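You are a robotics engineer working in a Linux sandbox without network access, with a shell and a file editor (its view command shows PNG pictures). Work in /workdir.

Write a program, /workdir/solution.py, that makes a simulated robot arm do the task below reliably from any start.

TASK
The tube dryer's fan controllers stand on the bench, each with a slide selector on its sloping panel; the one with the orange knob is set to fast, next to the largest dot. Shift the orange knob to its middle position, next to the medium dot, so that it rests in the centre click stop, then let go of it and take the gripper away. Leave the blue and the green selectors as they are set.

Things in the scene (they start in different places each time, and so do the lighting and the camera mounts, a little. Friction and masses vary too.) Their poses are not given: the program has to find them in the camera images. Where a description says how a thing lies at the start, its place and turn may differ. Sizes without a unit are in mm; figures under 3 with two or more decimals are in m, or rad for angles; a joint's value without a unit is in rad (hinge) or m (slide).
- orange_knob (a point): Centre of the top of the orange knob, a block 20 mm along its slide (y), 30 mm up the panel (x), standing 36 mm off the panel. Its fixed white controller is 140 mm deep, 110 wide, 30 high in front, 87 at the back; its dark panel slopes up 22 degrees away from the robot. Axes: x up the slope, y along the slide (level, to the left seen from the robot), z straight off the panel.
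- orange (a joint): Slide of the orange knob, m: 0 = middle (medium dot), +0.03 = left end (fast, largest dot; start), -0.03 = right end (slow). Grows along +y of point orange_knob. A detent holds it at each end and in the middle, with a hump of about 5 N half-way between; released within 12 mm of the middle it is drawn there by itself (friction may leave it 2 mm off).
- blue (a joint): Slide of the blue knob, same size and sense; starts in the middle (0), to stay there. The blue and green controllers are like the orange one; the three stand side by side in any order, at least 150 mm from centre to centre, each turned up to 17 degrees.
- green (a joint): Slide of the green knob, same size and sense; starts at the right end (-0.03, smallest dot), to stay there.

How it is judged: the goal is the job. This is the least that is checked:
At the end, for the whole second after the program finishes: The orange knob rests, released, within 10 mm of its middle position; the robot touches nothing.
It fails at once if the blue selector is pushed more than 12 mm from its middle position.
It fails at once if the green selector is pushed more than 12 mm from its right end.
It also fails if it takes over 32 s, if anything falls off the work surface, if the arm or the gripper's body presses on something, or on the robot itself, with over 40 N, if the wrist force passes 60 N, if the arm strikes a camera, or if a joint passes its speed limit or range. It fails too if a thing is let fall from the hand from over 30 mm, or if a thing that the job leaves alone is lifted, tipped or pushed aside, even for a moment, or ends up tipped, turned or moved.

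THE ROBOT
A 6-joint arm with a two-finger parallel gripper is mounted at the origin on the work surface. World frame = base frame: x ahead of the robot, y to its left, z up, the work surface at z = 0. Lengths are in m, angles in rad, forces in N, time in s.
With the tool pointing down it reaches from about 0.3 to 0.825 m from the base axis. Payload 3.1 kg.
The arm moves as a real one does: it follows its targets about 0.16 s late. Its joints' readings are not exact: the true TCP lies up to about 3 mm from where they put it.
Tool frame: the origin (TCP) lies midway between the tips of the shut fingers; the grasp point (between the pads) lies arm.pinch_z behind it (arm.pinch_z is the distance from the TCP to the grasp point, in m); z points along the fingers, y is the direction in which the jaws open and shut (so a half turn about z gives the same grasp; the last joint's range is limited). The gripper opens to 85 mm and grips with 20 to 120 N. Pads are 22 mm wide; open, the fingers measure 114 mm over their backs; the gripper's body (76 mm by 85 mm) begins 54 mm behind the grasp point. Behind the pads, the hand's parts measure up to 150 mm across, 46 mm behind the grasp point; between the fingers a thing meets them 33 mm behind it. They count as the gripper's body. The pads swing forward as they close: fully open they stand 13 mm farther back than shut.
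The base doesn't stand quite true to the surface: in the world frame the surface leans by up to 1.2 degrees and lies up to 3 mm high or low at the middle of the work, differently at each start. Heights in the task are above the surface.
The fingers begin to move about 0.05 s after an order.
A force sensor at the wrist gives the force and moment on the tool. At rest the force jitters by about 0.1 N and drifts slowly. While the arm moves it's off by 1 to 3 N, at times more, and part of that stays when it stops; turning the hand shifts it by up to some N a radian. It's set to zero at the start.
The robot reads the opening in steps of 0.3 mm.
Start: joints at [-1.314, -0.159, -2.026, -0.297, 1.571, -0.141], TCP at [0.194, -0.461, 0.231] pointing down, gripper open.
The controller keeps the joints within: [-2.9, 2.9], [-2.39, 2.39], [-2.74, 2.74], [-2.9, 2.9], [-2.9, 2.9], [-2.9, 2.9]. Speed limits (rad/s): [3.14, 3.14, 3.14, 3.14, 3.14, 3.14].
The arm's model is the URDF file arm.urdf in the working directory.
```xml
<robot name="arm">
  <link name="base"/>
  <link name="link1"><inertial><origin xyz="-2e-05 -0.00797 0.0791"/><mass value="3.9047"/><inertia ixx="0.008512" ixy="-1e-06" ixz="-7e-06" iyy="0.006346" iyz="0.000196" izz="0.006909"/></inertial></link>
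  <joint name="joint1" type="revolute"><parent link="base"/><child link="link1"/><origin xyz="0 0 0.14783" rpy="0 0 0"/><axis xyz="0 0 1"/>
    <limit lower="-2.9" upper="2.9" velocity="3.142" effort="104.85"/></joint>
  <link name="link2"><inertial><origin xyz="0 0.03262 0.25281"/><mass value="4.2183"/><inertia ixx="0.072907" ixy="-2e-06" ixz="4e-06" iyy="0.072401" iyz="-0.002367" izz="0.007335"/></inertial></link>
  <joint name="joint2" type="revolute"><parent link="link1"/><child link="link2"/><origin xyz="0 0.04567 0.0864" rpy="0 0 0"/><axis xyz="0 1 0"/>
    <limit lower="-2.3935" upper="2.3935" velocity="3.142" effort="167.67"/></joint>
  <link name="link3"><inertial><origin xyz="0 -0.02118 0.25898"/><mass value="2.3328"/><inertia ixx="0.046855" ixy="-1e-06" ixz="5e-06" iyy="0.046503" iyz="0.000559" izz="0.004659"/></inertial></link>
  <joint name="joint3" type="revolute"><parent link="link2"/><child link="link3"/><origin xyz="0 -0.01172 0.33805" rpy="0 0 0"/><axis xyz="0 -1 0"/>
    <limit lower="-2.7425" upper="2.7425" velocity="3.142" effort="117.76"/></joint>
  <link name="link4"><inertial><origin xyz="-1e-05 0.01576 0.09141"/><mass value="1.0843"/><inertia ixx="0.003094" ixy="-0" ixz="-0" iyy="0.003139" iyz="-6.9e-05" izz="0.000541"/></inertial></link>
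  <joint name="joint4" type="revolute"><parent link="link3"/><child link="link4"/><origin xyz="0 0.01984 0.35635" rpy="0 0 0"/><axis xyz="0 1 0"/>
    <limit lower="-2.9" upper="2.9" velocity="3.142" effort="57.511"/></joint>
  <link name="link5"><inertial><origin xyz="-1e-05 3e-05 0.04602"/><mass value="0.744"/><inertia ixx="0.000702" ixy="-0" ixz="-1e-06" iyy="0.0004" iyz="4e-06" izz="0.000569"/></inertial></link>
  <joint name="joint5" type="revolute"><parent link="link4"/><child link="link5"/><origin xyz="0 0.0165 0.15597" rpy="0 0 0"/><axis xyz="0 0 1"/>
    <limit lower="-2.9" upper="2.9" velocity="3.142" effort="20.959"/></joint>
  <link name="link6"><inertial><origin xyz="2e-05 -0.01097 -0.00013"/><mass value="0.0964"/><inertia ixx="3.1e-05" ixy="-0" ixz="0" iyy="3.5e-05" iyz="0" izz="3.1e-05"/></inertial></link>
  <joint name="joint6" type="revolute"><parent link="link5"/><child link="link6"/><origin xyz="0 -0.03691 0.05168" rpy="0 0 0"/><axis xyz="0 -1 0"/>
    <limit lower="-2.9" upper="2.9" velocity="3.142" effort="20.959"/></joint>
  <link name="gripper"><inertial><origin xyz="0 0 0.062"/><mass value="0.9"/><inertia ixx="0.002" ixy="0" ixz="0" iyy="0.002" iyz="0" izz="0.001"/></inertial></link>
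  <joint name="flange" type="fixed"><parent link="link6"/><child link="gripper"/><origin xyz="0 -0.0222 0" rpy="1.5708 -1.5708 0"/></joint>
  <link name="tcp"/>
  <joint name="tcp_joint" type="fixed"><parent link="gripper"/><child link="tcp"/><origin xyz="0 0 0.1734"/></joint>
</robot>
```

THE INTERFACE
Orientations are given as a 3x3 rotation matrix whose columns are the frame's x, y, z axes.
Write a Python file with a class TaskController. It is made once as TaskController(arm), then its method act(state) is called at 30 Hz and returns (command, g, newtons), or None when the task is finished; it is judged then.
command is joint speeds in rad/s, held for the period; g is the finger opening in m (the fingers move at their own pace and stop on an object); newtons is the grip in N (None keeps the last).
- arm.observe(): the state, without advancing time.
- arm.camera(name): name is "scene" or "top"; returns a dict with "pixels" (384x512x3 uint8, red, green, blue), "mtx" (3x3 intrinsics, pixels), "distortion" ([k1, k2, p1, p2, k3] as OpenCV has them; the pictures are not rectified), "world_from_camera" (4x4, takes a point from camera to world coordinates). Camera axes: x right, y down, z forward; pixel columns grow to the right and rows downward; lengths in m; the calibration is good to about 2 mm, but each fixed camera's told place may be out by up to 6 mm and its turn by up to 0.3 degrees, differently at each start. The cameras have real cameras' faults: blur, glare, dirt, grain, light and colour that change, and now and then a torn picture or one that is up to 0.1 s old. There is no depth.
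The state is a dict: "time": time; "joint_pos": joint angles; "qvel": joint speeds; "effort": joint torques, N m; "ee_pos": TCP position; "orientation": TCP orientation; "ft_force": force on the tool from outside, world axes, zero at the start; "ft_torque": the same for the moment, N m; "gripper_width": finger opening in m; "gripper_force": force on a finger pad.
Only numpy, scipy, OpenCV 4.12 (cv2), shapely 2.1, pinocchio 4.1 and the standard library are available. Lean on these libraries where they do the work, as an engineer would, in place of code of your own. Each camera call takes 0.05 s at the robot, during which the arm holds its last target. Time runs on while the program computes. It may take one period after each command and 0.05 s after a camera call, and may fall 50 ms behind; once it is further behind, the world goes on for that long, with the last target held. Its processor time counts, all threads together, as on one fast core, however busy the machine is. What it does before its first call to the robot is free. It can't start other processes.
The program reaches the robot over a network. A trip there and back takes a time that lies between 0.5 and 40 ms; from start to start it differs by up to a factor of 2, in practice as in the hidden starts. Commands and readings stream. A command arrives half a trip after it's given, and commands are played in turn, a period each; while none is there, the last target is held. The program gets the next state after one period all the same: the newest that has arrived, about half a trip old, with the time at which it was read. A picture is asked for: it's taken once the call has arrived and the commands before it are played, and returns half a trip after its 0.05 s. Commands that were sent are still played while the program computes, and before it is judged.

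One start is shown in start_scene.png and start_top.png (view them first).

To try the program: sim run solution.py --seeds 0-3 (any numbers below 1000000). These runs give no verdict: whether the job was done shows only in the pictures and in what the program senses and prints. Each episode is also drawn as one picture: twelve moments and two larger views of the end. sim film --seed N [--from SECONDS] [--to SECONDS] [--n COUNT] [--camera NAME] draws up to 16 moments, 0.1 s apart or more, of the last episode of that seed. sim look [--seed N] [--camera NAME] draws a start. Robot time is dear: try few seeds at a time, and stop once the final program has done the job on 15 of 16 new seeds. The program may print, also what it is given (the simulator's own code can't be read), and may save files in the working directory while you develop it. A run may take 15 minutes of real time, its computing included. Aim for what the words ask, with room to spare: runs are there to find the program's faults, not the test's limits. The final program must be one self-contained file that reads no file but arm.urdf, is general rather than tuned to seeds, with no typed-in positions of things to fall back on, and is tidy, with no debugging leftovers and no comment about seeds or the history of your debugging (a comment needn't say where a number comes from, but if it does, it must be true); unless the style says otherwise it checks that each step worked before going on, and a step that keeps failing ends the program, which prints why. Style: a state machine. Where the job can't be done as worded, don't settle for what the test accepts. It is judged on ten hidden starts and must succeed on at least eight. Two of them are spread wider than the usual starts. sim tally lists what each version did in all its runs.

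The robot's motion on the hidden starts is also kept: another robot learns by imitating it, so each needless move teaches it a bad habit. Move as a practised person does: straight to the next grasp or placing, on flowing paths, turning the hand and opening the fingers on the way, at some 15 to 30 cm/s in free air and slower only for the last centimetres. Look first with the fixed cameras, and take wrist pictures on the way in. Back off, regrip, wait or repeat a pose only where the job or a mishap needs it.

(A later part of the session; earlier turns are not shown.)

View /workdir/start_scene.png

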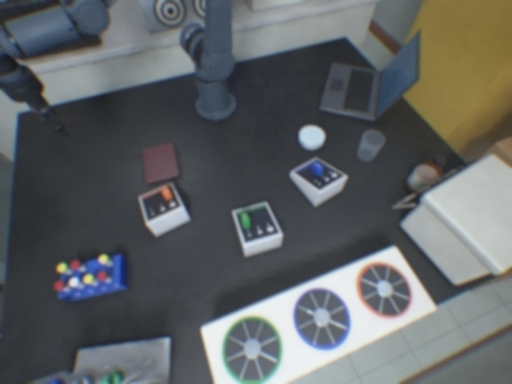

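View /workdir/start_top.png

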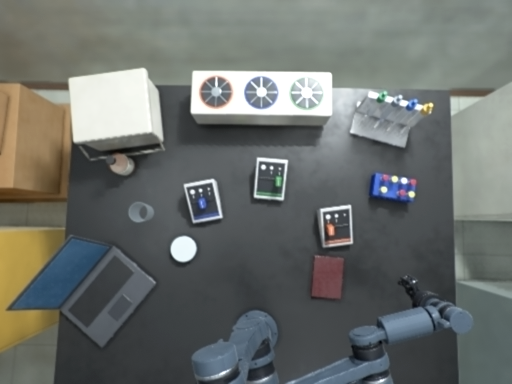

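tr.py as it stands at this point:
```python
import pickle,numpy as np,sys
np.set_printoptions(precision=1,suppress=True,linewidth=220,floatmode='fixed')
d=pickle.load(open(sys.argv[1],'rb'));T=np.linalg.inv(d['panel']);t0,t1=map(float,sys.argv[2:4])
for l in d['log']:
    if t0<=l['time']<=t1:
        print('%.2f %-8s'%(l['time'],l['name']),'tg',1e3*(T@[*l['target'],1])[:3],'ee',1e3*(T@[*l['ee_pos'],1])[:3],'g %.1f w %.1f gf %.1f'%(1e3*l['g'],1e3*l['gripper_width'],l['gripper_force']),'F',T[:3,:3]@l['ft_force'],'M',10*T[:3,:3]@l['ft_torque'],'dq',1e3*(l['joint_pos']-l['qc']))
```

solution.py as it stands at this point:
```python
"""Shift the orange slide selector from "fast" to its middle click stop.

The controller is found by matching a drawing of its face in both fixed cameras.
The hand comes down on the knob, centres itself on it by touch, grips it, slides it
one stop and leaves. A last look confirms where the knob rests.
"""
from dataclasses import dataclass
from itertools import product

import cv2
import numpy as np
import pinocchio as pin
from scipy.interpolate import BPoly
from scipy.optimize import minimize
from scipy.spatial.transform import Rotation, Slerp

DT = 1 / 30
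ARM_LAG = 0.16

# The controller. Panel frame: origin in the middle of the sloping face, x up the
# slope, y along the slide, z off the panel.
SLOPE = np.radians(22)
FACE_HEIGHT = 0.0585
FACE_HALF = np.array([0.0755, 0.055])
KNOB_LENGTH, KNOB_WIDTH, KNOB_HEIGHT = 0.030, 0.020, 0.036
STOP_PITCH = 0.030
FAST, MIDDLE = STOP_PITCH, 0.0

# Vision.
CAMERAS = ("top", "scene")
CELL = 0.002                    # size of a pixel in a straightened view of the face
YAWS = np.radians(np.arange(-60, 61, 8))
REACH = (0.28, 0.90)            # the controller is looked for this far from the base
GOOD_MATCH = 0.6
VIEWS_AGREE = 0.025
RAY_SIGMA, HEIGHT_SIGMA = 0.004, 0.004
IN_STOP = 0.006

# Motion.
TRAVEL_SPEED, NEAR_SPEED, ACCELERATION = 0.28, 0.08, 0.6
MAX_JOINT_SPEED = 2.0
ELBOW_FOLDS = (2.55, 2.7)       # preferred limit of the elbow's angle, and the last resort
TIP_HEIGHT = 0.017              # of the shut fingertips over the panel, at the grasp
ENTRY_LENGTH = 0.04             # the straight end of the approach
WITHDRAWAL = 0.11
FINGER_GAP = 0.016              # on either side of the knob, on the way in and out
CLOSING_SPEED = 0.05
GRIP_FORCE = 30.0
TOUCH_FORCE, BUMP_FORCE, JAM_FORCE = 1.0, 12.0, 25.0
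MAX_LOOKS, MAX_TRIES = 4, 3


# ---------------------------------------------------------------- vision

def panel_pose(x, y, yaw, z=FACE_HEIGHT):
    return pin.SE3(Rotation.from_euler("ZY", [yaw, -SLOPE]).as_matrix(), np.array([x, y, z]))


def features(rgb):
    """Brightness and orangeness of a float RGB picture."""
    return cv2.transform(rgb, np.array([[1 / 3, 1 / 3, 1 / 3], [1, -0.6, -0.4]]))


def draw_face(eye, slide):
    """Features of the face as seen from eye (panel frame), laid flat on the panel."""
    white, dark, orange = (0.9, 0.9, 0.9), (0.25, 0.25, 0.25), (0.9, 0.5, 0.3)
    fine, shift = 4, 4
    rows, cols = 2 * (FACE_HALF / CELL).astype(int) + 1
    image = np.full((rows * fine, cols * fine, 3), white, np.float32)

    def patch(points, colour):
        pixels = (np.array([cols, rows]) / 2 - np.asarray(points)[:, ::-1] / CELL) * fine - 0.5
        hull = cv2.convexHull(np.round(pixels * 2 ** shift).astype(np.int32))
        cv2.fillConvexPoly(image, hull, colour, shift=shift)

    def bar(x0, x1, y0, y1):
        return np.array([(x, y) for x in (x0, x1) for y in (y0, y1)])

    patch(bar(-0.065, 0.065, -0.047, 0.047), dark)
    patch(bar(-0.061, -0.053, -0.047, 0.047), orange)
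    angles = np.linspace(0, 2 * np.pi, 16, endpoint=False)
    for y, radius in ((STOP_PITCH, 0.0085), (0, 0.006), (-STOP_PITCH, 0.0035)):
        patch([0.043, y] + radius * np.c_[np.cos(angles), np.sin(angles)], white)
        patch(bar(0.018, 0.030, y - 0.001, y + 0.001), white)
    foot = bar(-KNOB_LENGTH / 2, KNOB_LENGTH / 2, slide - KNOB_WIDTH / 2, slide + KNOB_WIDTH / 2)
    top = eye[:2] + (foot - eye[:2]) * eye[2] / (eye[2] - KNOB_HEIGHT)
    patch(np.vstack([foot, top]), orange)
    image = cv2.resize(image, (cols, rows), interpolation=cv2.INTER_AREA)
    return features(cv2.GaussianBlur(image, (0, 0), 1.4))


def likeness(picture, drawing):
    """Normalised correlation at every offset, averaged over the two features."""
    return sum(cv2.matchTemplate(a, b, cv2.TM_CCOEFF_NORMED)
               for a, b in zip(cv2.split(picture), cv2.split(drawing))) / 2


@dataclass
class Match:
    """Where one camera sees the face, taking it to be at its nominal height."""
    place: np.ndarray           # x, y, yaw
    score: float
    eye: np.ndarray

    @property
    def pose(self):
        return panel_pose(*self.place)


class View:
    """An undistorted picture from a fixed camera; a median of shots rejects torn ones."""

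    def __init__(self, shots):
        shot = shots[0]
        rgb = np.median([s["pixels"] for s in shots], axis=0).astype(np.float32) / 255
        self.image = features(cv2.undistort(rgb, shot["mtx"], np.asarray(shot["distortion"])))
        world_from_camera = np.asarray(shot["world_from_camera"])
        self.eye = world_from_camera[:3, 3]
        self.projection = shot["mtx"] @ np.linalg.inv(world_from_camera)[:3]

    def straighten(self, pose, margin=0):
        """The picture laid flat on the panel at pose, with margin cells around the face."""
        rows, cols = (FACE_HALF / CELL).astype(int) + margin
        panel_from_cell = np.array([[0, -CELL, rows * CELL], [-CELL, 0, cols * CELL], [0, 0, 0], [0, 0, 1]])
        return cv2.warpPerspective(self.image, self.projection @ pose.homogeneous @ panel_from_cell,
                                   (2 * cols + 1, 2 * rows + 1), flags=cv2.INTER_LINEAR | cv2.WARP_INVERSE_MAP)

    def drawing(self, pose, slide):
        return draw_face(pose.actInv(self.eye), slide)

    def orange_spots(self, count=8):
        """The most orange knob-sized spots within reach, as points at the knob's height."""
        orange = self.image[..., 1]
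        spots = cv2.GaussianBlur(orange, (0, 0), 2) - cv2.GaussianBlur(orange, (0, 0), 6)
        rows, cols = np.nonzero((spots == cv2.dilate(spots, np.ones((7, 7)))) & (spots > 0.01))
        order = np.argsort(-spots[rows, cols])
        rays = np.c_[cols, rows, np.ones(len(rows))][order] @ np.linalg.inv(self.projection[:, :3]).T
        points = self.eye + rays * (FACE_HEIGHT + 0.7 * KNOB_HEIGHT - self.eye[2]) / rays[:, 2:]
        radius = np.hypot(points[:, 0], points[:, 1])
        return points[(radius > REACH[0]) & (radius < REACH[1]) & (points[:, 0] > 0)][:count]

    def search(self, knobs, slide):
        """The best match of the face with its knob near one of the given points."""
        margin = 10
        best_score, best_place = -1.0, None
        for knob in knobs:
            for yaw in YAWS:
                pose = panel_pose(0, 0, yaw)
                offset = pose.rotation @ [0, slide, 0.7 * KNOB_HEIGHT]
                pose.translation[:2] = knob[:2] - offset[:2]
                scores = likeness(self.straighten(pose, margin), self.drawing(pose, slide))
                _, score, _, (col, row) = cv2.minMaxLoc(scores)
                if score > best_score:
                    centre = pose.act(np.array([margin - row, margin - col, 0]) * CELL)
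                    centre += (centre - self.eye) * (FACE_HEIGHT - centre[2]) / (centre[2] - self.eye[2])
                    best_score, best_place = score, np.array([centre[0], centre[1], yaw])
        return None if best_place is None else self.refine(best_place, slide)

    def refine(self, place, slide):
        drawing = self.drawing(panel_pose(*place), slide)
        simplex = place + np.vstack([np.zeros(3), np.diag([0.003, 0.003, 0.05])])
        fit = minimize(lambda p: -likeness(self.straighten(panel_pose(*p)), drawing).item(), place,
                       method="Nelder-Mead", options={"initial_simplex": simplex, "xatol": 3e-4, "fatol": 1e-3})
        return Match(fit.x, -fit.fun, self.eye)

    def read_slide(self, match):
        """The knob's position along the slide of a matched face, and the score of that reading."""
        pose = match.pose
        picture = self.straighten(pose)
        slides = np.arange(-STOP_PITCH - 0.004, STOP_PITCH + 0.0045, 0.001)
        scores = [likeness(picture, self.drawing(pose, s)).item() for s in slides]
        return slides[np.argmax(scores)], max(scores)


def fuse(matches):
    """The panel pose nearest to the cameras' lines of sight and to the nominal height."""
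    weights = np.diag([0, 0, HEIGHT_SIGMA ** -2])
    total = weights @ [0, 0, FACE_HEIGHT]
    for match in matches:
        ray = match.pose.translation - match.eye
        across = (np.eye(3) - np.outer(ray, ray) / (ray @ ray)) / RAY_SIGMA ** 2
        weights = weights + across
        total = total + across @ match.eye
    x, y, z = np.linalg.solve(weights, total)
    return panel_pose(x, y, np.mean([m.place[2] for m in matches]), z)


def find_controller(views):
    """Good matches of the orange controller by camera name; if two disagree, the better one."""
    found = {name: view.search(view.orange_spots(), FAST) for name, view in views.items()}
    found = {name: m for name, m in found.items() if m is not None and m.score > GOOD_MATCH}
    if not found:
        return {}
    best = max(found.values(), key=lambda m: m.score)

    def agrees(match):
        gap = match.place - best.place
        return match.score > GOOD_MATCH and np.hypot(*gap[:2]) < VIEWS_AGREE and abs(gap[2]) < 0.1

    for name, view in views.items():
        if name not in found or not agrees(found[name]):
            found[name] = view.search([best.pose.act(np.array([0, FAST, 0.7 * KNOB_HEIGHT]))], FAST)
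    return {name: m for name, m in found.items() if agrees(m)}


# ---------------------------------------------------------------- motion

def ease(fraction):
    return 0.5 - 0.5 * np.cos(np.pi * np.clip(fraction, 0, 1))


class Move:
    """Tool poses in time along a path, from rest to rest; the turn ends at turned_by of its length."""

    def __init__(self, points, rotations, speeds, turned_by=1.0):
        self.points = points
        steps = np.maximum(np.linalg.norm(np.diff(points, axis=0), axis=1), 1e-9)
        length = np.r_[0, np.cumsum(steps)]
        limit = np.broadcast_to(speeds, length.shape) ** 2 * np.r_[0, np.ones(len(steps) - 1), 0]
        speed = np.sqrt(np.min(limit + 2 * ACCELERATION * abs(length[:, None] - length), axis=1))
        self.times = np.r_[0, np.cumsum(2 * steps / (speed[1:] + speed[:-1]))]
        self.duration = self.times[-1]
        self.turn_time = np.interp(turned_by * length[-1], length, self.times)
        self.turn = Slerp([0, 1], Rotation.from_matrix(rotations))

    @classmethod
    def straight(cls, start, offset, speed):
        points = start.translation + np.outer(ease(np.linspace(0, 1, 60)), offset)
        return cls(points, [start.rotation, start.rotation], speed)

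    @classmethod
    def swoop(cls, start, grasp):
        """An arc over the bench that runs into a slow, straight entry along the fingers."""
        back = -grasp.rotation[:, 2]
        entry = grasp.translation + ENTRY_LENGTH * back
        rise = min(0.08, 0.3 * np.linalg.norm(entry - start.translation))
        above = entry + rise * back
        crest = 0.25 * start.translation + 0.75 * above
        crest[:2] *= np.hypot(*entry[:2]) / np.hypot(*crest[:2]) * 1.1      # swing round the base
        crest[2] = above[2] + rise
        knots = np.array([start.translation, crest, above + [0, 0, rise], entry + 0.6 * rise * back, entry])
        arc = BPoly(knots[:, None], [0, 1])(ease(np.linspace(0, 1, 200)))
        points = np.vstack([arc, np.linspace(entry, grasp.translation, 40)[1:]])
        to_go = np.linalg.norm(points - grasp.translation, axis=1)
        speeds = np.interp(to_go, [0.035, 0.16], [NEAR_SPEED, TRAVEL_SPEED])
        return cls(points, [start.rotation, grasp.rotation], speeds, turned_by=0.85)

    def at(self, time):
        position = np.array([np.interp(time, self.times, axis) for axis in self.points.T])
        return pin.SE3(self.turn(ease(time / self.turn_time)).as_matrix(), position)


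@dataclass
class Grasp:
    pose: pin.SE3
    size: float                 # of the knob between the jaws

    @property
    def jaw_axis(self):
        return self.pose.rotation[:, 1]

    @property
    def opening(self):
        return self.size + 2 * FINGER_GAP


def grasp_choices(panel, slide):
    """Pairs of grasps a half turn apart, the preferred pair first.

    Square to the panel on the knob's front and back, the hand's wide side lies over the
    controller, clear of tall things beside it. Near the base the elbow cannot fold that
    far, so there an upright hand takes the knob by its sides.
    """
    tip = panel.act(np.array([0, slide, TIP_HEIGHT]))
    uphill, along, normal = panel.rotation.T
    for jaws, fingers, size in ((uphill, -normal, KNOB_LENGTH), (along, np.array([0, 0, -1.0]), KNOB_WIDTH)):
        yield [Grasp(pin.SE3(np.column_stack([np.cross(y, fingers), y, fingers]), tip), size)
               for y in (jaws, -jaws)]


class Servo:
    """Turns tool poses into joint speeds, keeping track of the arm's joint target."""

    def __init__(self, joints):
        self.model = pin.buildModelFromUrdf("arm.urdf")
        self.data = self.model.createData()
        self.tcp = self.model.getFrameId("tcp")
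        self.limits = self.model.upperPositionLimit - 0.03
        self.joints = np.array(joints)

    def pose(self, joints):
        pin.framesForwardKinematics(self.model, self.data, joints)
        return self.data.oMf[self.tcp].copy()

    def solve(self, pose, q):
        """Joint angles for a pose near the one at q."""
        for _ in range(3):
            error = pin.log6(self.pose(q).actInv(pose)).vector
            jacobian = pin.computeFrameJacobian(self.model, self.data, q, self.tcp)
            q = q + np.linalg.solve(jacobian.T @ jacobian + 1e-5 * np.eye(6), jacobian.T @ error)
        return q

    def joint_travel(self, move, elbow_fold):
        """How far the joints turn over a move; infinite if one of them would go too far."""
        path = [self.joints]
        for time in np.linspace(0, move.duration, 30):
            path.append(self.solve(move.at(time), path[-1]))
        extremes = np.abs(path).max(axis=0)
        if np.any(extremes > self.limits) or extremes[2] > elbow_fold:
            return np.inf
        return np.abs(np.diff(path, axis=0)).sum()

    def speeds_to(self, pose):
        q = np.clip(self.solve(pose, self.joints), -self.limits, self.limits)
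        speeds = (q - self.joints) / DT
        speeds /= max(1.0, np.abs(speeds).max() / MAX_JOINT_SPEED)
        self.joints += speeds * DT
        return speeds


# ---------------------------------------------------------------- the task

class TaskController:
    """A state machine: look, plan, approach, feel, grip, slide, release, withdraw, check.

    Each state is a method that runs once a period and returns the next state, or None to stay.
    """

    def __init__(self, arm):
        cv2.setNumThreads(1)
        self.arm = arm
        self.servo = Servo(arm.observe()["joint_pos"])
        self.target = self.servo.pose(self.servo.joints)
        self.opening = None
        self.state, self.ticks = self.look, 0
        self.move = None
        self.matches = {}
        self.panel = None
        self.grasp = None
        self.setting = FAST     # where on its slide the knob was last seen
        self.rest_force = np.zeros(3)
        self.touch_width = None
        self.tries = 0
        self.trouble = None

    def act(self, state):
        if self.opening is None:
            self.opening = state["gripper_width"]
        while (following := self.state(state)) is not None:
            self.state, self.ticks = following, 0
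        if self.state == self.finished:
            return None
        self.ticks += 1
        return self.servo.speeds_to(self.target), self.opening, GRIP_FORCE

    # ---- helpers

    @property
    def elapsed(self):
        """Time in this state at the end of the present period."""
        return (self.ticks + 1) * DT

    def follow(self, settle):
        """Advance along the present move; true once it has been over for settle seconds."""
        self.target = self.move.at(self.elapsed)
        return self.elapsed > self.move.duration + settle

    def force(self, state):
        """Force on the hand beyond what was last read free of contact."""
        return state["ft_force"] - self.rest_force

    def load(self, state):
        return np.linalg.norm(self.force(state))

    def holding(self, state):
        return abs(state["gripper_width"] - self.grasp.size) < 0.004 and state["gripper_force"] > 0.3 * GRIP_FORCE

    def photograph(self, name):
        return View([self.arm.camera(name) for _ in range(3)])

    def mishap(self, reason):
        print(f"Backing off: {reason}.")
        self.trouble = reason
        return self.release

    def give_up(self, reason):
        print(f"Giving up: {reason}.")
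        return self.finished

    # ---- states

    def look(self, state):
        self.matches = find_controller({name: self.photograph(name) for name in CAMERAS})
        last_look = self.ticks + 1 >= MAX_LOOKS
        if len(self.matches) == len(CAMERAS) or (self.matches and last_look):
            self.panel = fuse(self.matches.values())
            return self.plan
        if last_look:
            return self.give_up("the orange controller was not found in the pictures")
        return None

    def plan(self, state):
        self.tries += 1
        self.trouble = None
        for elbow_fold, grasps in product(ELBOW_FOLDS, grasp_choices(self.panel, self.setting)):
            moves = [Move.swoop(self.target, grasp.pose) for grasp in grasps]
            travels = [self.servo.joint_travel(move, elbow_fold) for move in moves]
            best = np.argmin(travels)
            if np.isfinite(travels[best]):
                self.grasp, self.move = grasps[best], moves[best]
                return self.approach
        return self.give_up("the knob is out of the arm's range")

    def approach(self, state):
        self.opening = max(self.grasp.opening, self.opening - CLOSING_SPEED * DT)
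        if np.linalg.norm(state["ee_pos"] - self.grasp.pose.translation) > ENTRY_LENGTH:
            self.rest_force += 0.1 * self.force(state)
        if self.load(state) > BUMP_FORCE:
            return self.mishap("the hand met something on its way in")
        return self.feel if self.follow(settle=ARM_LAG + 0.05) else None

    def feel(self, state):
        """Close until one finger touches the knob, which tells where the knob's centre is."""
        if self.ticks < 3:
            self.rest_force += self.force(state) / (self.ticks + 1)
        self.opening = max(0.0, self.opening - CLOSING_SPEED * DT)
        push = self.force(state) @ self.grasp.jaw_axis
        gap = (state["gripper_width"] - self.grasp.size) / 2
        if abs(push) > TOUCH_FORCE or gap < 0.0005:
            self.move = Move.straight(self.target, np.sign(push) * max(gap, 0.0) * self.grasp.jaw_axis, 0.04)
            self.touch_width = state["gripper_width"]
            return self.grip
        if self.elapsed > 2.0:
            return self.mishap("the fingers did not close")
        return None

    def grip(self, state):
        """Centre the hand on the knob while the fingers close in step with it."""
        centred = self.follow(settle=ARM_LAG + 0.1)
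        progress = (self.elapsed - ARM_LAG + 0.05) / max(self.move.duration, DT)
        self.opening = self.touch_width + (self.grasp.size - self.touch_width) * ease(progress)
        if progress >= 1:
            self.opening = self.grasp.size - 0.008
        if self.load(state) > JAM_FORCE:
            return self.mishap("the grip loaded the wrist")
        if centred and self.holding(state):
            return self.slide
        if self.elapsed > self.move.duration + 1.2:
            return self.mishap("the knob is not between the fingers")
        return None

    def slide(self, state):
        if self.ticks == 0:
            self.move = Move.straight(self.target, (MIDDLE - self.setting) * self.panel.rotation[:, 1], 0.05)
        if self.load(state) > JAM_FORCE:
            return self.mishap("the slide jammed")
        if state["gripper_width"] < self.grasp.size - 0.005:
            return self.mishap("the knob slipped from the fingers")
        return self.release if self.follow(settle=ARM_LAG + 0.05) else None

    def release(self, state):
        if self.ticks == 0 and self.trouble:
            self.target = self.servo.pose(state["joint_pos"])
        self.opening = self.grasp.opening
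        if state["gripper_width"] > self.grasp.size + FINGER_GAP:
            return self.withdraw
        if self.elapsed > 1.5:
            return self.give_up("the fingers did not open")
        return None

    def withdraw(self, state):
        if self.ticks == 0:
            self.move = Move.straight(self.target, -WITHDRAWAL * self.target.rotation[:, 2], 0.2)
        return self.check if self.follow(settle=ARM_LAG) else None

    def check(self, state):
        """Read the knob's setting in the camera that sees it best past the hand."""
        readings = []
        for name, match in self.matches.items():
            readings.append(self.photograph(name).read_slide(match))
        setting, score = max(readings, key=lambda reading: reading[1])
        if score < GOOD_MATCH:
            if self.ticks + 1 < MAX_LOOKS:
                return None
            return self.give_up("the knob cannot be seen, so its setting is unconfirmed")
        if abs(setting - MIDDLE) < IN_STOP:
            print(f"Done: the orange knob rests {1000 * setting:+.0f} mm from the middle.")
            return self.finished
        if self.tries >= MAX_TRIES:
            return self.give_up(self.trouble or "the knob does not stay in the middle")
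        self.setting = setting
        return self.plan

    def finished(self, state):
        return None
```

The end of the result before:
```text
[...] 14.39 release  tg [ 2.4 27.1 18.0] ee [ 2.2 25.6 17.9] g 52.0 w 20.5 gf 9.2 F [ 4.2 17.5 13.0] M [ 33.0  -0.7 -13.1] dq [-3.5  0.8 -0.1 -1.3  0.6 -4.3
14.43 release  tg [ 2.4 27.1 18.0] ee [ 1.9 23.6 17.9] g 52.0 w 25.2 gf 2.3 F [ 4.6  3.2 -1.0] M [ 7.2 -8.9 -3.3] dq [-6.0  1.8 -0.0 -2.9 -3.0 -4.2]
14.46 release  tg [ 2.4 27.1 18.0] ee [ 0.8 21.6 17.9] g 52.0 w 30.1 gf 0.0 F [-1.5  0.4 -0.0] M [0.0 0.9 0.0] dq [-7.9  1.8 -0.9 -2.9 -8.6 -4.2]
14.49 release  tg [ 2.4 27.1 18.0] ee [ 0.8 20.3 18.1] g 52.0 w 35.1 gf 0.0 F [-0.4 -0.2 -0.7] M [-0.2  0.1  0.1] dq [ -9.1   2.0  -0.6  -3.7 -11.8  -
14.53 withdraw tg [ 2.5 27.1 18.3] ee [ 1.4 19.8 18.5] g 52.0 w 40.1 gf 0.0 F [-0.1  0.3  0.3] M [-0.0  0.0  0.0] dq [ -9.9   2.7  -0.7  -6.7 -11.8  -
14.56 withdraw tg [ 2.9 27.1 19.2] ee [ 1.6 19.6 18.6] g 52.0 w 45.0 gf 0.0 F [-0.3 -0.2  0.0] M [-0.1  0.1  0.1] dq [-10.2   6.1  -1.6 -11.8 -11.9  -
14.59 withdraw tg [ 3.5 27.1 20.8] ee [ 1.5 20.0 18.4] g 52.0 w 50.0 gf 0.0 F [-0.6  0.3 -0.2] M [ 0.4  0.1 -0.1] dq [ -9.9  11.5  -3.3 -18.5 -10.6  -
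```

```bash
cd /workdir; python3 - <<'E'
s=open('solution.py').read()
def rep(a,b):
    global s
    assert s.count(a)>=1,a
    s=s.replace(a,b)
rep("ARM_LAG = 0.16\n","ARM_LAG = 0.16\nSTART_JOINTS = np.array([-1.314, -0.159, -2.026, -0.297, 1.571, -0.141])\n")
rep("        self.joints = np.array(joints)\n","""        # The arm rests a little off its target, which at the start is the stated start pose.
        at_start = np.abs(joints - START_JOINTS).max() < 0.02
        self.joints = np.array(START_JOINTS if at_start else joints)
""")
open('solution.py','w').write(s)
E
cat > exp_mid.py <<'E'

_B0=TaskController
class TaskController(_B0):
    def feel(s,st):
        s.opening=0.032 if s.grasp.size<0.025 else s.opening
        t=s.elapsed
        if s.ticks==0: s.t0=s.target.copy()
        d=np.interp(t,[0.5,2.1,2.4,3.1],[0,0.016,0.016,0.040])
        s.target=pin.SE3(s.t0.rotation,s.t0.translation-d*s.panel.rotation[:,1])
        if s.load(st)>35: s.trouble='x';s.tries=9; return s.release
        if t>3.7: s.tries=9; return s.release
E
cat solution.py exp_mid.py dbg_tail.py > dbg.py; sim run dbg.py --seeds 3;python3 tr.py data/r0.466_-0.094.pkl 4.0 8 | cut -c1-150
```

```text
seed 3: ran (10.71 s, 0.63 s of it while the program computed)
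  peaks (forces smoothed over 0.04 s; joint_speed as a share of its limit): {'wrist_N': 30.41, 'joint_speed': 0.23}
  printed:
    0.00 approach w=85.4 (array([-198.6, -353.5,  265. ]), array([0., 0., 0.]))
    4.14 feel w=52.0 (array([ 1.9, 32.5, 18.6]), array([ 0.3, -0.2, -0.3]))
    7.84 release w=32.1 (array([-1.6, -6.8, 15.6]), array([2. , 6.6, 1.2]))
    7.94 withdraw w=38.1 (array([-2.6, -9.2, 15.9]), array([-0.4, -0.3,  0.3]))
    Done: the orange knob rests +0 mm from the middle.
    8.97 finished w=52.0 (array([ 39.4, -11.7, 116.4]), array([ 0.6, -0.3, -0.1]))
    0.466_-0.094 {'top': (array([ 0.465, -0.096,  0.028]), np.float64(0.91)), 'scene': (array([ 0.468, -0.093,  0.046]), np.float64(0.88))}
seed 3 drawn, picture: /workdir/pics/film_9_3.png
1 run
4.01 approach tg [ 0.0 30.0 17.0] ee [ 4.1 32.3 22.4] g 52.0 w 52.0 gf 0.0 F [-0.2 -0.3 -0.1] M [ 0.1  0.0 -0.0] dq [  5.3 -16.7   6.5  19.4   1.4  -2
4.04 approach tg [ 0.0 30.0 17.0] ee [ 3.2 32.4 20.9] g 52.0 w 52.0 gf 0.0 F [-0.3 -0.2 -0.3] M [ 0.1  0.1 -0.1] dq [  5.3 -12.3   4.9  14.3   1.3  -2
4.08 approach tg [ 0.0 30.0 17.0] ee [ 2.6 32.4 19.9] g 52.0 w 52.0 gf 0.0 F [-0.7 -0.1 -0.1] M [ 0.1  0.1 -0.1] dq [ 5.3 -9.1  3.7 10.5  1.4 -1.8]
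4.11 approach tg [ 0.0 30.0 17.0] ee [ 2.2 32.5 19.1] g 52.0 w 52.0 gf 0.0 F [-0.3 -0.0  0.0] M [ 0.1 -0.0 -0.1] dq [ 5.3 -6.8  2.9  7.6  1.3 -1.6]
4.14 feel     tg [ 0.0 30.0 17.0] ee [ 1.9 32.5 18.6] g 32.0 w 52.0 gf 0.0 F [-0.3 -0.1 -0.2] M [ 0.1 -0.0 -0.1] dq [ 5.3 -5.1  2.3  5.6  1.3 -1.4]
4.17 feel     tg [ 0.0 30.0 17.0] ee [ 1.6 32.5 18.2] g 32.0 w 52.0 gf 0.0 F [-0.2  0.1 -0.1] M [ 0.1  0.0 -0.1] dq [ 5.3 -3.8  1.8  4.1  1.4 -1.2]
4.21 feel     tg [ 0.0 30.0 17.0] ee [ 1.4 32.6 17.9] g 32.0 w 50.6 gf 0.0 F [-0.1  0.4 -0.1] M [ 0.3 -0.1 -0.1] dq [ 5.2 -2.9  1.5  3.2  1.4 -1.0]
4.24 feel     tg [ 0.0 30.0 17.0] ee [ 1.1 32.3 17.6] g 32.0 w 46.0 gf 0.0 F [-0.0  0.5 -0.3] M [ 0.5 -0.1 -0.1] dq [ 4.7 -2.2  1.2  2.4  1.2 -0.9]
4.28 feel     tg [ 0.0 30.0 17.0] ee [ 0.9 31.9 17.5] g 32.0 w 41.4 gf 0.0 F [-0.1 -0.1 -0.1] M [ 0.0  0.0 -0.0] dq [ 4.2 -1.6  1.0  1.9  0.6 -0.8]
4.31 feel     tg [ 0.0 30.0 17.0] ee [ 0.7 31.7 17.3] g 32.0 w 36.4 gf 0.0 F [-0.2 -0.1 -0.0] M [ 0.2  0.0 -0.0] dq [ 3.7 -1.2  0.7  1.5  0.5 -0.7]
4.34 feel     tg [ 0.0 30.0 17.0] ee [ 0.5 31.5 17.2] g 32.0 w 32.4 gf 0.0 F [-0.5 -0.1 -0.1] M [ 0.1  0.0 -0.0] dq [ 3.2 -0.9  0.6  1.3  0.4 -0.6]
4.38 feel     tg [ 0.0 30.0 17.0] ee [ 0.4 31.3 17.1] g 32.0 w 32.1 gf 0.0 F [-0.3 -0.1  0.1] M [ 0.1 -0.0  0.0] dq [ 2.7 -0.7  0.4  1.0  0.3 -0.5]
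4.41 feel     tg [ 0.0 30.0 17.0] ee [ 0.3 31.1 17.1] g 32.0 w 32.1 gf 0.0 F [-0.4  0.1  0.0] M [ 0.1 -0.0 -0.1] dq [ 2.2 -0.4  0.3  0.9  0.2 -0.4]
4.44 feel     tg [ 0.0 30.0 17.0] ee [ 0.2 30.9 17.0] g 32.0 w 32.1 gf 0.0 F [-0.5  0.0  0.2] M [0.0 0.0 0.0] dq [ 1.8 -0.2  0.3  0.8  0.2 -0.4]
4.47 feel     tg [ 0.0 30.0 17.0] ee [ 0.1 30.7 17.0] g 32.0 w 32.1 gf 0.0 F [-0.3  0.2  0.2] M [0.1 0.0 0.0] dq [ 1.5 -0.1  0.2  0.6  0.2 -0.3]
4.51 feel     tg [ 0.0 30.0 17.0] ee [ 0.0 30.6 16.9] g 32.0 w 32.1 gf 0.0 F [-0.4  0.1  0.2] M [ 0.1  0.1 -0.0] dq [ 1.1 -0.0  0.2  0.6  0.1 -0.3]
4.54 feel     tg [ 0.0 30.0 17.0] ee [-0.0 30.4 16.9] g 32.0 w 32.1 gf 0.0 F [-0.5  0.2  0.2] M [ 0.1  0.1 -0.1] dq [ 0.9  0.1  0.1  0.5  0.1 -0.2]
4.58 feel     tg [ 0.0 30.0 17.0] ee [-0.1 30.3 16.9] g 32.0 w 32.1 gf 0.0 F [-0.4  0.2  0.2] M [ 0.0 -0.0  0.0] dq [ 0.7  0.2  0.0  0.4  0.0 -0.2]
4.61 feel     tg [ 0.0 30.0 17.0] ee [-0.2 30.3 16.9] g 32.0 w 32.1 gf 0.0 F [-0.3  0.0  0.1] M [ 0.1  0.1 -0.0] dq [ 0.5  0.2 -0.0  0.5  0.0 -0.2]
4.64 feel     tg [ 0.0 29.7 17.0] ee [-0.2 30.2 16.9] g 32.0 w 32.1 gf 0.0 F [-0.5  0.2  0.2] M [ 0.1 -0.0  0.0] dq [ 1.0  0.1 -0.2  0.4 -0.0  0.5]
4.67 feel     tg [ 0.0 29.3 17.0] ee [-0.2 30.2 16.8] g 32.0 w 32.1 gf 0.0 F [-0.5  0.1  0.3] M [-0.0  0.0 -0.0] dq [ 1.6 -0.0 -0.4  0.4 -0.1  1.2]
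4.71 feel     tg [ 0.0 29.0 17.0] ee [-0.2 30.1 16.8] g 32.0 w 32.1 gf 0.0 F [-0.4  0.3 -0.0] M [ 0.1 -0.0 -0.0] dq [ 2.2 -0.2 -0.6  0.3 -0.1  1.9]
4.74 feel     tg [ 0.0 28.7 17.0] ee [-0.3 30.0 16.8] g 32.0 w 32.1 gf 0.0 F [-0.3  0.2  0.1] M [ 0.1 -0.0  0.0] dq [ 2.6 -0.3 -0.8  0.3 -0.1  2.6]
4.78 feel     tg [ 0.0 28.3 17.0] ee [-0.3 29.8 16.8] g 32.0 w 32.1 gf 0.0 F [-0.5  0.2  0.0] M [ 0.2 -0.0 -0.0] dq [ 2.9 -0.4 -1.0  0.3 -0.1  3.3]
4.81 feel     tg [ 0.0 28.0 17.0] ee [-0.4 29.6 16.8] g 32.0 w 32.1 gf 0.0 F [-0.4  0.3 -0.0] M [ 0.1  0.0 -0.1] dq [ 3.2 -0.4 -1.1  0.3 -0.1  4.0]
4.84 feel     tg [ 0.0 27.7 17.0] ee [-0.5 29.4 16.7] g 32.0 w 32.1 gf 0.0 F [-0.5  0.4 -0.1] M [ 0.1  0.0 -0.0] dq [ 3.3 -0.5 -1.3  0.2 -0.1  4.6]
4.88 feel     tg [ 0.0 27.3 17.0] ee [-0.6 29.1 16.7] g 32.0 w 32.1 gf 0.0 F [-0.3  0.5 -0.1] M [ 0.1 -0.0 -0.0] dq [ 3.4 -0.5 -1.5  0.2 -0.1  5.4]
4.91 feel     tg [ 0.0 27.0 17.0] ee [-0.7 28.8 16.7] g 32.0 w 32.1 gf 0.0 F [-0.6  0.5 -0.0] M [ 0.1 -0.0  0.0] dq [ 3.5 -0.5 -1.7  0.2 -0.1  6.0]
4.94 feel     tg [ 0.0 26.7 17.0] ee [-0.8 28.5 16.6] g 32.0 w 32.1 gf 0.0 F [-0.6  0.2 -0.1] M [ 0.1  0.1 -0.0] dq [ 3.5 -0.5 -1.9  0.2 -0.1  6.7]
4.97 feel     tg [ 0.0 26.3 17.0] ee [-0.9 28.2 16.6] g 32.0 w 32.1 gf 0.0 F [-0.5  0.2  0.0] M [ 0.1  0.0 -0.0] dq [ 3.5 -0.5 -2.1  0.2 -0.1  6.7]
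5.01 feel     tg [ 0.0 26.0 17.0] ee [-1.0 27.9 16.5] g 32.0 w 32.1 gf 0.0 F [-0.4  0.1 -0.0] M [ 0.1 -0.0 -0.1] dq [ 3.5 -0.5 -2.2  0.2 -0.1  6.1]
5.04 feel     tg [ 0.0 25.7 17.0] ee [-1.1 27.7 16.5] g 32.0 w 32.1 gf 0.0 F [-0.3  0.2 -0.1] M [ 0.1 -0.0 -0.1] dq [ 3.6 -0.5 -2.4  0.2 -0.1  5.8]
5.08 feel     tg [ 0.0 25.3 17.0] ee [-1.2 27.3 16.4] g 32.0 w 32.1 gf 0.0 F [-0.1 -0.2 -0.2] M [ 0.1 -0.0 -0.1] dq [ 3.6 -0.5 -2.7  0.2 -0.1  5.5]
5.11 feel     tg [ 0.0 25.0 17.0] ee [-1.3 27.1 16.4] g 32.0 w 32.1 gf 0.0 F [-0.3 -0.2 -0.0] M [ 0.1 -0.1 -0.1] dq [ 3.6 -0.5 -2.8  0.2 -0.1  5.3]
5.14 feel     tg [ 0.0 24.7 17.0] ee [-1.4 26.8 16.4] g 32.0 w 32.1 gf 0.0 F [-0.3  0.1  0.0] M [ 0.1 -0.1 -0.1] dq [ 3.6 -0.5 -3.0  0.2 -0.1  5.1]
5.17 feel     tg [ 0.0 24.3 17.0] ee [-1.5 26.5 16.3] g 32.0 w 32.1 gf 0.0 F [-0.4 -0.1 -0.1] M [ 0.1  0.0 -0.0] dq [ 3.6 -0.5 -3.2  0.1 -0.1  4.9]
5.21 feel     tg [ 0.0 24.0 17.0] ee [-1.6 26.2 16.3] g 32.0 w 32.1 gf 0.0 F [-0.6  0.0 -0.1] M [ 0.1 -0.0 -0.0] dq [ 3.6 -0.6 -3.4  0.1 -0.1  4.7]
5.24 feel     tg [ 0.0 23.7 17.0] ee [-1.7 25.9 16.2] g 32.0 w 32.1 gf 0.6 F [-0.0  1.2  1.1] M [ 2.5  0.3 -0.9] dq [ 3.6 -0.6 -3.5  0.1  0.3  4.6]
5.28 feel     tg [ 0.0 23.3 17.0] ee [-1.7 25.9 16.2] g 32.0 w 32.1 gf 1.0 F [-0.0  2.4  1.3] M [ 4.0  0.5 -1.6] dq [ 4.1 -0.7 -3.7  0.1  0.5  4.5]
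5.31 feel     tg [ 0.0 23.0 17.0] ee [-1.7 25.8 16.2] g 32.0 w 32.1 gf 1.8 F [0.0 3.7 2.6] M [ 7.0  1.5 -2.7] dq [ 4.4 -0.8 -3.9  0.0  1.0  4.3]
5.34 feel     tg [ 0.0 22.7 17.0] ee [-1.7 25.7 16.2] g 32.0 w 32.1 gf 2.0 F [0.2 4.4 3.2] M [ 7.9  1.3 -3.2] dq [ 4.8 -0.9 -4.0 -0.0  1.1  4.2]
5.38 feel     tg [ 0.0 22.3 17.0] ee [-1.6 25.6 16.2] g 32.0 w 32.1 gf 2.5 F [0.6 5.2 3.8] M [ 9.5  1.2 -3.9] dq [ 5.0 -1.1 -4.2 -0.1  1.4  4.2]
5.41 feel     tg [ 0.0 22.0 17.0] ee [-1.7 25.4 16.2] g 32.0 w 32.1 gf 2.8 F [1.0 5.9 4.4] M [10.7  1.0 -4.5] dq [ 5.3 -1.1 -4.4 -0.1  1.6  4.1]
5.44 feel     tg [ 0.0 21.7 17.0] ee [-1.7 25.2 16.2] g 32.0 w 32.1 gf 3.1 F [1.4 6.5 5.1] M [11.9  0.8 -4.9] dq [ 5.5 -1.3 -4.5 -0.2  1.8  4.1]
5.47 feel     tg [ 0.0 21.3 17.0] ee [-1.7 25.0 16.2] g 32.0 w 32.1 gf 3.3 F [1.6 7.0 5.0] M [12.7  0.2 -5.3] dq [ 5.7 -1.4 -4.6 -0.2  1.9  4.1]
5.51 feel     tg [ 0.0 21.0 17.0] ee [-1.7 24.8 16.2] g 32.0 w 32.1 gf 3.5 F [2.1 7.2 5.3] M [13.4 -0.4 -5.6] dq [ 5.9 -1.4 -4.8 -0.3  2.1  4.2]
5.54 feel     tg [ 0.0 20.7 17.0] ee [-1.7 24.6 16.2] g 32.0 w 32.1 gf 3.8 F [1.5 7.9 5.4] M [14.5  1.5 -5.9] dq [ 6.1 -1.5 -4.7 -0.2  2.1  4.1]
5.58 feel     tg [ 0.0 20.3 17.0] ee [-1.7 24.4 16.2] g 32.0 w 32.1 gf 4.0 F [1.2 8.4 6.3] M [15.4  2.1 -6.3] dq [ 6.3 -1.5 -4.8 -0.2  2.2  4.1]
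5.61 feel     tg [ 0.0 20.0 17.0] ee [-1.7 24.2 16.2] g 32.0 w 32.1 gf 4.2 F [1.1 8.8 6.9] M [16.1  2.8 -6.6] dq [ 6.5 -1.6 -4.8 -0.2  2.3  4.1]
5.64 feel     tg [ 0.0 19.7 17.0] ee [-1.7 23.9 16.2] g 32.0 w 32.1 gf 4.3 F [0.9 9.0 7.1] M [16.7  3.3 -6.8] dq [ 6.6 -1.6 -4.9 -0.2  2.4  4.1]
5.67 feel     tg [ 0.0 19.3 17.0] ee [-1.7 23.7 16.1] g 32.0 w 32.1 gf 4.5 F [0.9 9.4 7.5] M [17.4  3.7 -7.0] dq [ 6.8 -1.6 -5.0 -0.2  2.5  4.1]
5.71 feel     tg [ 0.0 19.0 17.0] ee [-1.7 23.5 16.1] g 32.0 w 32.1 gf 4.7 F [ 0.7 10.0  8.1] M [18.0  4.2 -7.3] dq [ 7.0 -1.7 -5.0 -0.2  2.5  4.1]
5.74 feel     tg [ 0.0 18.7 17.0] ee [-1.7 23.2 16.1] g 32.0 w 32.1 gf 4.8 F [ 0.6 10.3  8.3] M [18.6  4.7 -7.4] dq [ 7.1 -1.7 -5.1 -0.2  2.6  4.1]
5.78 feel     tg [ 0.0 18.3 17.0] ee [-1.7 23.0 16.1] g 32.0 w 32.1 gf 5.0 F [ 0.6 10.4  8.3] M [19.1  5.1 -7.7] dq [ 7.2 -1.7 -5.1 -0.2  2.7  4.0]
5.81 feel     tg [ 0.0 18.0 17.0] ee [-1.7 22.7 16.1] g 32.0 w 32.1 gf 5.1 F [ 0.3 10.7  8.8] M [19.7  5.5 -7.8] dq [ 7.4 -1.8 -5.2 -0.2  2.8  4.0]
5.84 feel     tg [ 0.0 17.7 17.0] ee [-1.7 22.5 16.1] g 32.0 w 32.1 gf 5.3 F [ 0.1 10.8  9.1] M [20.2  5.9 -8.0] dq [ 7.5 -1.8 -5.2 -0.2  2.8  4.0]
5.88 feel     tg [ 0.0 17.3 17.0] ee [-1.6 22.2 16.1] g 32.0 w 32.1 gf 5.4 F [ 0.0 11.5  9.3] M [20.6  6.3 -8.2] dq [ 7.6 -1.9 -5.2 -0.2  2.8  4.0]
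5.91 feel     tg [ 0.0 17.0 17.0] ee [-1.6 21.9 16.1] g 32.0 w 32.1 gf 5.5 F [-0.3 11.6  9.6] M [21.2  6.7 -8.4] dq [ 7.7 -1.9 -5.3 -0.2  2.9  4.0]
5.94 feel     tg [ 0.0 16.7 17.0] ee [-1.6 21.7 16.1] g 32.0 w 32.1 gf 5.6 F [-0.1 12.0  9.7] M [21.6  7.1 -8.6] dq [ 7.9 -1.9 -5.3 -0.2  3.0  4.0]
5.97 feel     tg [ 0.0 16.3 17.0] ee [-1.6 21.4 16.1] g 32.0 w 32.1 gf 5.8 F [-0.1 12.1 10.0] M [22.1  7.4 -8.8] dq [ 7.9 -1.9 -5.3 -0.2  3.0  4.0]
6.01 feel     tg [ 0.0 16.0 17.0] ee [-1.7 21.1 16.1] g 32.0 w 32.1 gf 5.9 F [-0.5 12.3 10.3] M [22.5  7.7 -8.9] dq [ 8.0 -1.9 -5.4 -0.2  3.1  4.0]
6.04 feel     tg [ 0.0 15.7 17.0] ee [-1.6 20.8 16.1] g 32.0 w 32.1 gf 6.0 F [-0.5 12.4 10.8] M [23.0  8.0 -9.1] dq [ 8.1 -2.0 -5.4 -0.2  3.1  4.0]
6.08 feel     tg [ 0.0 15.3 17.0] ee [-1.6 20.5 16.1] g 32.0 w 32.1 gf 6.1 F [-0.4 12.6 10.9] M [23.3  8.4 -9.2] dq [ 8.2 -2.0 -5.5 -0.3  3.1  4.0]
6.11 feel     tg [ 0.0 15.0 17.0] ee [-1.6 20.3 16.1] g 32.0 w 32.1 gf 6.2 F [-0.5 12.9 11.2] M [23.6  8.6 -9.3] dq [ 8.3 -2.1 -5.5 -0.3  3.2  4.0]
6.14 feel     tg [ 0.0 14.7 17.0] ee [-1.7 20.0 16.1] g 32.0 w 32.1 gf 6.2 F [-0.7 12.9 11.2] M [24.0  8.9 -9.4] dq [ 8.4 -2.1 -5.6 -0.3  3.2  4.0]
6.17 feel     tg [ 0.0 14.3 17.0] ee [-1.6 19.7 16.1] g 32.0 w 32.1 gf 6.3 F [-0.7 13.1 11.5] M [24.3  9.2 -9.5] dq [ 8.5 -2.1 -5.6 -0.3  3.3  4.0]
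6.21 feel     tg [ 0.0 14.0 17.0] ee [-1.7 19.4 16.1] g 32.0 w 32.1 gf 6.4 F [-0.8 13.2 11.8] M [24.5  9.5 -9.7] dq [ 8.5 -2.1 -5.6 -0.3  3.3  4.0]
6.24 feel     tg [ 0.0 14.0 17.0] ee [-1.6 19.1 16.1] g 32.0 w 32.1 gf 6.5 F [-1.0 13.5 12.0] M [24.8  9.6 -9.7] dq [ 7.9 -1.9 -5.4 -0.3  3.3  3.3]
6.28 feel     tg [ 0.0 14.0 17.0] ee [-1.7 18.8 16.0] g 32.0 w 32.1 gf 6.5 F [-0.9 13.6 11.8] M [24.9  9.9 -9.8] dq [ 7.2 -1.7 -5.3 -0.2  3.3  2.6]
6.31 feel     tg [ 0.0 14.0 17.0] ee [-1.6 18.5 16.1] g 32.0 w 32.1 gf 6.5 F [-1.0 13.7 12.0] M [24.9  9.9 -9.8] dq [ 6.7 -1.6 -5.1 -0.2  3.3  2.0]
6.34 feel     tg [ 0.0 14.0 17.0] ee [-1.6 18.2 16.1] g 32.0 w 32.1 gf 6.3 F [-0.9 13.1 11.6] M [24.2  9.5 -9.5] dq [ 6.1 -1.4 -4.9 -0.3  3.2  1.5]
6.38 feel     tg [ 0.0 14.0 17.0] ee [-1.6 18.0 16.1] g 32.0 w 32.1 gf 6.0 F [-0.9 12.7 10.9] M [23.1  8.9 -9.2] dq [ 5.6 -1.3 -4.8 -0.3  3.1  1.1]
6.41 feel     tg [ 0.0 14.0 17.0] ee [-1.7 17.7 16.1] g 32.0 w 32.1 gf 5.7 F [-0.3 12.2 10.3] M [22.0  8.2 -8.7] dq [ 5.2 -1.2 -4.6 -0.3  2.9  0.9]
6.44 feel     tg [ 0.0 14.0 17.0] ee [-1.7 17.5 16.1] g 32.0 w 32.1 gf 5.4 F [-0.4 11.3  9.8] M [20.8  7.5 -8.2] dq [ 4.8 -1.0 -4.5 -0.3  2.8  0.7]
6.47 feel     tg [ 0.0 14.0 17.0] ee [-1.6 17.3 16.1] g 32.0 w 32.1 gf 5.1 F [-0.3 10.5  9.4] M [19.6  6.7 -7.9] dq [ 4.5 -1.0 -4.4 -0.4  2.6  0.6]
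6.51 feel     tg [ 0.0 14.0 17.0] ee [-1.7 17.2 16.1] g 32.0 w 32.1 gf 4.8 F [-0.0 10.0  9.0] M [18.5  6.0 -7.4] dq [ 4.2 -0.9 -4.3 -0.3  2.5  0.6]
6.54 feel     tg [ 0.0 12.9 17.0] ee [-1.7 17.0 16.1] g 32.0 w 32.1 gf 4.6 F [-0.0  9.6  8.3] M [17.6  5.5 -7.0] dq [ 6.3 -1.5 -5.0 -0.4  2.4  2.8]
6.58 feel     tg [ 0.0 11.7 17.0] ee [-1.7 16.9 16.1] g 32.0 w 32.1 gf 4.4 F [0.2 9.2 7.9] M [16.7  4.9 -6.6] dq [ 8.3 -2.1 -5.7 -0.4  2.3  5.1]
6.61 feel     tg [ 0.0 10.6 17.0] ee [-1.7 16.7 16.1] g 32.0 w 32.1 gf 4.3 F [0.2 9.2 7.9] M [16.7  4.9 -6.8] dq [10.4 -2.7 -6.4 -0.5  2.3  7.1]
6.64 feel     tg [ 0.0  9.4 17.0] ee [-1.7 16.5 16.1] g 32.0 w 32.1 gf 4.9 F [-0.2 10.6  9.1] M [19.0  6.3 -7.5] dq [12.1 -3.3 -7.0 -0.5  2.6  8.8]
6.67 feel     tg [ 0.0  8.3 17.0] ee [-1.6 16.2 16.1] g 32.0 w 32.1 gf 5.7 F [-0.7 12.4 10.8] M [22.2  8.5 -8.7] dq [13.7 -3.8 -7.5 -0.5  3.0  9.9]
6.71 feel     tg [ 0.0  7.1 17.0] ee [-1.7 15.9 16.1] g 32.0 w 32.1 gf 6.7 F [-1.4 14.4 12.5] M [ 25.9  11.0 -10.0] dq [15.0 -4.2 -8.0 -0.5  3.4 10.7]
6.74 feel     tg [ 0.0  6.0 17.0] ee [-1.6 15.5 16.0] g 32.0 w 32.1 gf 7.4 F [-1.9 15.8 14.7] M [ 28.7  14.1 -11.0] dq [16.0 -4.6 -8.4 -0.5  4.4 10.8]
6.78 feel     tg [ 0.0  4.9 17.0] ee [-1.6 15.0 16.0] g 32.0 w 32.1 gf 8.0 F [-2.4 17.3 15.8] M [ 31.1  15.7 -12.0] dq [17.0 -4.9 -8.8 -0.5  5.2 10.1]
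6.81 feel     tg [ 0.0  3.7 17.0] ee [-1.5 14.4 15.9] g 32.0 w 32.1 gf 8.7 F [-2.5 18.6 16.3] M [ 33.4  16.1 -12.9] dq [17.7 -5.1 -9.1 -0.6  6.0 10.3]
6.84 feel     tg [ 0.0  2.6 17.0] ee [-1.5 13.8 15.9] g 32.0 w 32.1 gf 9.2 F [-3.0 19.7 16.5] M [ 35.5  16.7 -13.7] dq [18.4 -5.3 -9.3 -0.6  6.8 10.4]
6.88 feel     tg [ 0.0  1.4 17.0] ee [-1.5 13.1 15.8] g 32.0 w 32.1 gf 9.7 F [-3.2 20.7 17.3] M [ 37.3  17.5 -14.5] dq [19.0 -5.4 -9.6 -0.6  7.5 10.4]
6.91 feel     tg [ 0.0  0.3 17.0] ee [-1.4 12.3 15.8] g 32.0 w 32.1 gf 10.2 F [-2.9 21.7 17.9] M [ 39.3  18.0 -15.2] dq [19.5 -5.5 -9.8 -0.7  8.0 10.2
6.94 feel     tg [ 0.0 -0.9 17.0] ee [-1.4 11.5 15.7] g 32.0 w 32.1 gf 10.6 F [-3.4 22.7 18.4] M [ 40.7  18.8 -15.7] dq [ 19.9  -5.7 -10.0  -0.7   8.4
6.97 feel     tg [ 0.0 -2.0 17.0] ee [-1.4 10.6 15.7] g 32.0 w 32.1 gf 10.9 F [-3.3 23.4 18.6] M [ 41.6  19.1 -16.2] dq [ 20.3  -5.7 -10.2  -0.7   8.8
7.01 feel     tg [ 0.0 -3.1 17.0] ee [-1.3  9.7 15.6] g 32.0 w 32.1 gf 11.0 F [-3.1 23.4 18.4] M [ 42.1  18.9 -16.3] dq [ 20.5  -5.8 -10.4  -0.8   9.0
7.04 feel     tg [ 0.0 -4.3 17.0] ee [-1.3  8.7 15.6] g 32.0 w 32.1 gf 11.1 F [-3.4 23.3 18.7] M [ 42.5  19.3 -16.5] dq [ 20.8  -5.9 -10.5  -0.8   9.1
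7.08 feel     tg [ 0.0 -5.4 17.0] ee [-1.3  7.7 15.6] g 32.0 w 32.1 gf 11.2 F [-3.2 23.7 18.6] M [ 42.8  18.9 -16.7] dq [ 20.9  -5.9 -10.6  -0.9   9.3
7.11 feel     tg [ 0.0 -6.6 17.0] ee [-1.3  6.6 15.6] g 32.0 w 32.1 gf 11.2 F [-3.1 24.1 18.2] M [ 42.7  18.9 -16.6] dq [ 21.0  -5.9 -10.7  -0.9   9.3
7.14 feel     tg [ 0.0 -7.7 17.0] ee [-1.3  5.5 15.5] g 32.0 w 32.1 gf 11.2 F [-3.3 24.1 17.9] M [ 42.9  19.2 -16.7] dq [ 21.1  -5.9 -10.8  -1.0   9.3
7.17 feel     tg [ 0.0 -8.9 17.0] ee [-1.3  4.4 15.5] g 32.0 w 32.1 gf 11.2 F [-3.7 23.9 18.3] M [ 42.9  19.0 -16.7] dq [ 21.1  -6.0 -10.9  -1.0   9.3
7.21 feel     tg [  0.0 -10.0  17.0] ee [-1.3  3.3 15.5] g 32.0 w 32.1 gf 11.2 F [-3.3 24.2 18.2] M [ 42.9  18.9 -16.7] dq [ 21.2  -6.0 -11.0  -1.1   
7.24 feel     tg [  0.0 -10.0  17.0] ee [-1.3  2.1 15.5] g 32.0 w 32.1 gf 11.3 F [-3.2 24.1 18.0] M [ 42.9  19.0 -16.7] dq [ 18.9  -5.2 -10.2  -1.1   
7.28 feel     tg [  0.0 -10.0  17.0] ee [-1.3  1.0 15.5] g 32.0 w 32.1 gf 11.3 F [-3.7 24.2 18.1] M [ 43.1  19.0 -16.8] dq [16.7 -4.4 -9.4 -1.1  9.3  
7.31 feel     tg [  0.0 -10.0  17.0] ee [-1.3 -0.0 15.5] g 32.0 w 32.1 gf 11.3 F [-3.7 23.6 18.1] M [ 42.9  19.0 -16.7] dq [14.6 -3.6 -8.6 -1.1  9.2  
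7.34 feel     tg [  0.0 -10.0  17.0] ee [-1.3 -1.0 15.5] g 32.0 w 32.1 gf 10.7 F [-3.3 22.4 17.4] M [ 40.5  17.9 -15.8] dq [12.7 -2.9 -7.9 -1.1  8.9  
7.38 feel     tg [  0.0 -10.0  17.0] ee [-1.4 -1.9 15.5] g 32.0 w 32.1 gf 9.9 F [-3.0 20.8 15.9] M [ 37.4  16.0 -14.8] dq [11.1 -2.4 -7.4 -1.1  8.5  0
7.41 feel     tg [  0.0 -10.0  17.0] ee [-1.4 -2.7 15.5] g 32.0 w 32.1 gf 9.0 F [-2.5 18.9 13.6] M [ 33.7  13.8 -13.4] dq [ 9.7 -2.0 -6.9 -1.2  8.1 -0
7.44 feel     tg [  0.0 -10.0  17.0] ee [-1.4 -3.4 15.5] g 32.0 w 32.1 gf 8.1 F [-2.0 17.0 12.0] M [ 30.4  11.5 -12.2] dq [ 8.6 -1.5 -6.5 -1.2  7.7 -1
7.47 feel     tg [  0.0 -10.0  17.0] ee [-1.4 -4.0 15.5] g 32.0 w 32.1 gf 7.3 F [-1.2 15.4 10.2] M [ 27.1   9.2 -11.0] dq [ 7.6 -1.2 -6.1 -1.3  7.3 -1
7.51 feel     tg [  0.0 -10.0  17.0] ee [-1.5 -4.5 15.6] g 32.0 w 32.1 gf 6.6 F [-0.9 13.6  8.4] M [ 24.3   7.4 -10.1] dq [ 6.7 -0.9 -5.9 -1.3  7.0 -1
7.54 feel     tg [  0.0 -10.0  17.0] ee [-1.5 -4.9 15.6] g 32.0 w 32.1 gf 5.9 F [-0.4 12.3  7.3] M [22.0  5.6 -9.1] dq [ 6.0 -0.7 -5.6 -1.3  6.7 -1.9]
7.58 feel     tg [  0.0 -10.0  17.0] ee [-1.5 -5.2 15.6] g 32.0 w 32.1 gf 5.4 F [-0.2 11.2  6.1] M [19.8  4.1 -8.4] dq [ 5.4 -0.5 -5.4 -1.4  6.5 -2.0]
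7.61 feel     tg [  0.0 -10.0  17.0] ee [-1.5 -5.5 15.6] g 32.0 w 32.1 gf 4.9 F [ 0.1 10.3  5.2] M [18.1  2.8 -7.7] dq [ 4.9 -0.3 -5.2 -1.4  6.3 -2.1]
7.64 feel     tg [  0.0 -10.0  17.0] ee [-1.6 -5.8 15.6] g 32.0 w 32.1 gf 4.5 F [0.3 9.4 4.3] M [16.6  1.6 -7.2] dq [ 4.4 -0.2 -5.1 -1.4  6.2 -2.2]
7.67 feel     tg [  0.0 -10.0  17.0] ee [-1.6 -6.0 15.6] g 32.0 w 32.1 gf 4.2 F [0.7 8.7 3.6] M [15.3  0.6 -6.8] dq [ 4.0 -0.1 -5.0 -1.4  6.0 -2.1]
7.71 feel     tg [  0.0 -10.0  17.0] ee [-1.6 -6.2 15.6] g 32.0 w 32.1 gf 3.9 F [0.9 8.1 3.0] M [14.1 -0.3 -6.2] dq [ 3.7  0.0 -4.9 -1.4  5.9 -2.1]
7.74 feel     tg [  0.0 -10.0  17.0] ee [-1.6 -6.4 15.6] g 32.0 w 32.1 gf 3.7 F [1.1 7.5 2.3] M [13.2 -1.0 -6.0] dq [ 3.4  0.1 -4.8 -1.5  5.8 -2.1]
7.78 feel     tg [  0.0 -10.0  17.0] ee [-1.6 -6.5 15.6] g 32.0 w 32.1 gf 3.5 F [1.2 6.9 1.9] M [12.5 -1.6 -5.7] dq [ 3.2  0.2 -4.8 -1.5  5.7 -2.2]
7.81 feel     tg [  0.0 -10.0  17.0] ee [-1.6 -6.6 15.6] g 32.0 w 32.1 gf 3.3 F [1.2 6.6 1.6] M [11.7 -2.1 -5.4] dq [ 3.0  0.2 -4.6 -1.5  5.6 -2.1]
7.84 release  tg [  0.0 -10.0  17.0] ee [-1.6 -6.8 15.6] g 52.0 w 32.1 gf 3.3 F [1.5 6.8 1.3] M [11.8 -2.6 -5.5] dq [ 2.9  0.3 -4.6 -1.5  5.4 -1.4]
7.88 release  tg [  0.0 -10.0  17.0] ee [-1.6 -6.9 15.7] g 52.0 w 32.1 gf 3.2 F [1.8 6.5 1.1] M [11.3 -3.2 -5.2] dq [ 2.7  0.3 -4.6 -1.5  5.1 -1.0]
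7.91 release  tg [  0.0 -10.0  17.0] ee [-1.9 -7.5 15.7] g 52.0 w 33.4 gf 0.8 F [ 1.2  2.3 -0.8] M [ 3.1 -3.4 -1.6] dq [ 2.5  0.5 -4.5 -1.5  2.6  0.3]
7.94 withdraw tg [  0.1 -10.0  17.3] ee [-2.6 -9.2 15.9] g 52.0 w 38.1 gf 0.0 F [-1.0 -0.1  0.4] M [-0.2  0.3  0.1] dq [ 0.6  1.6 -4.9 -2.7 -1.4  0.1]
7.97 withdraw tg [  0.5 -10.0  18.2] ee [ -2.8 -10.1  15.9] g 52.0 w 42.7 gf 0.0 F [-0.7  0.1 -0.0] M [-0.1  0.1  0.1] dq [-1.3  4.8 -5.7 -6.7 -1.8  0
```

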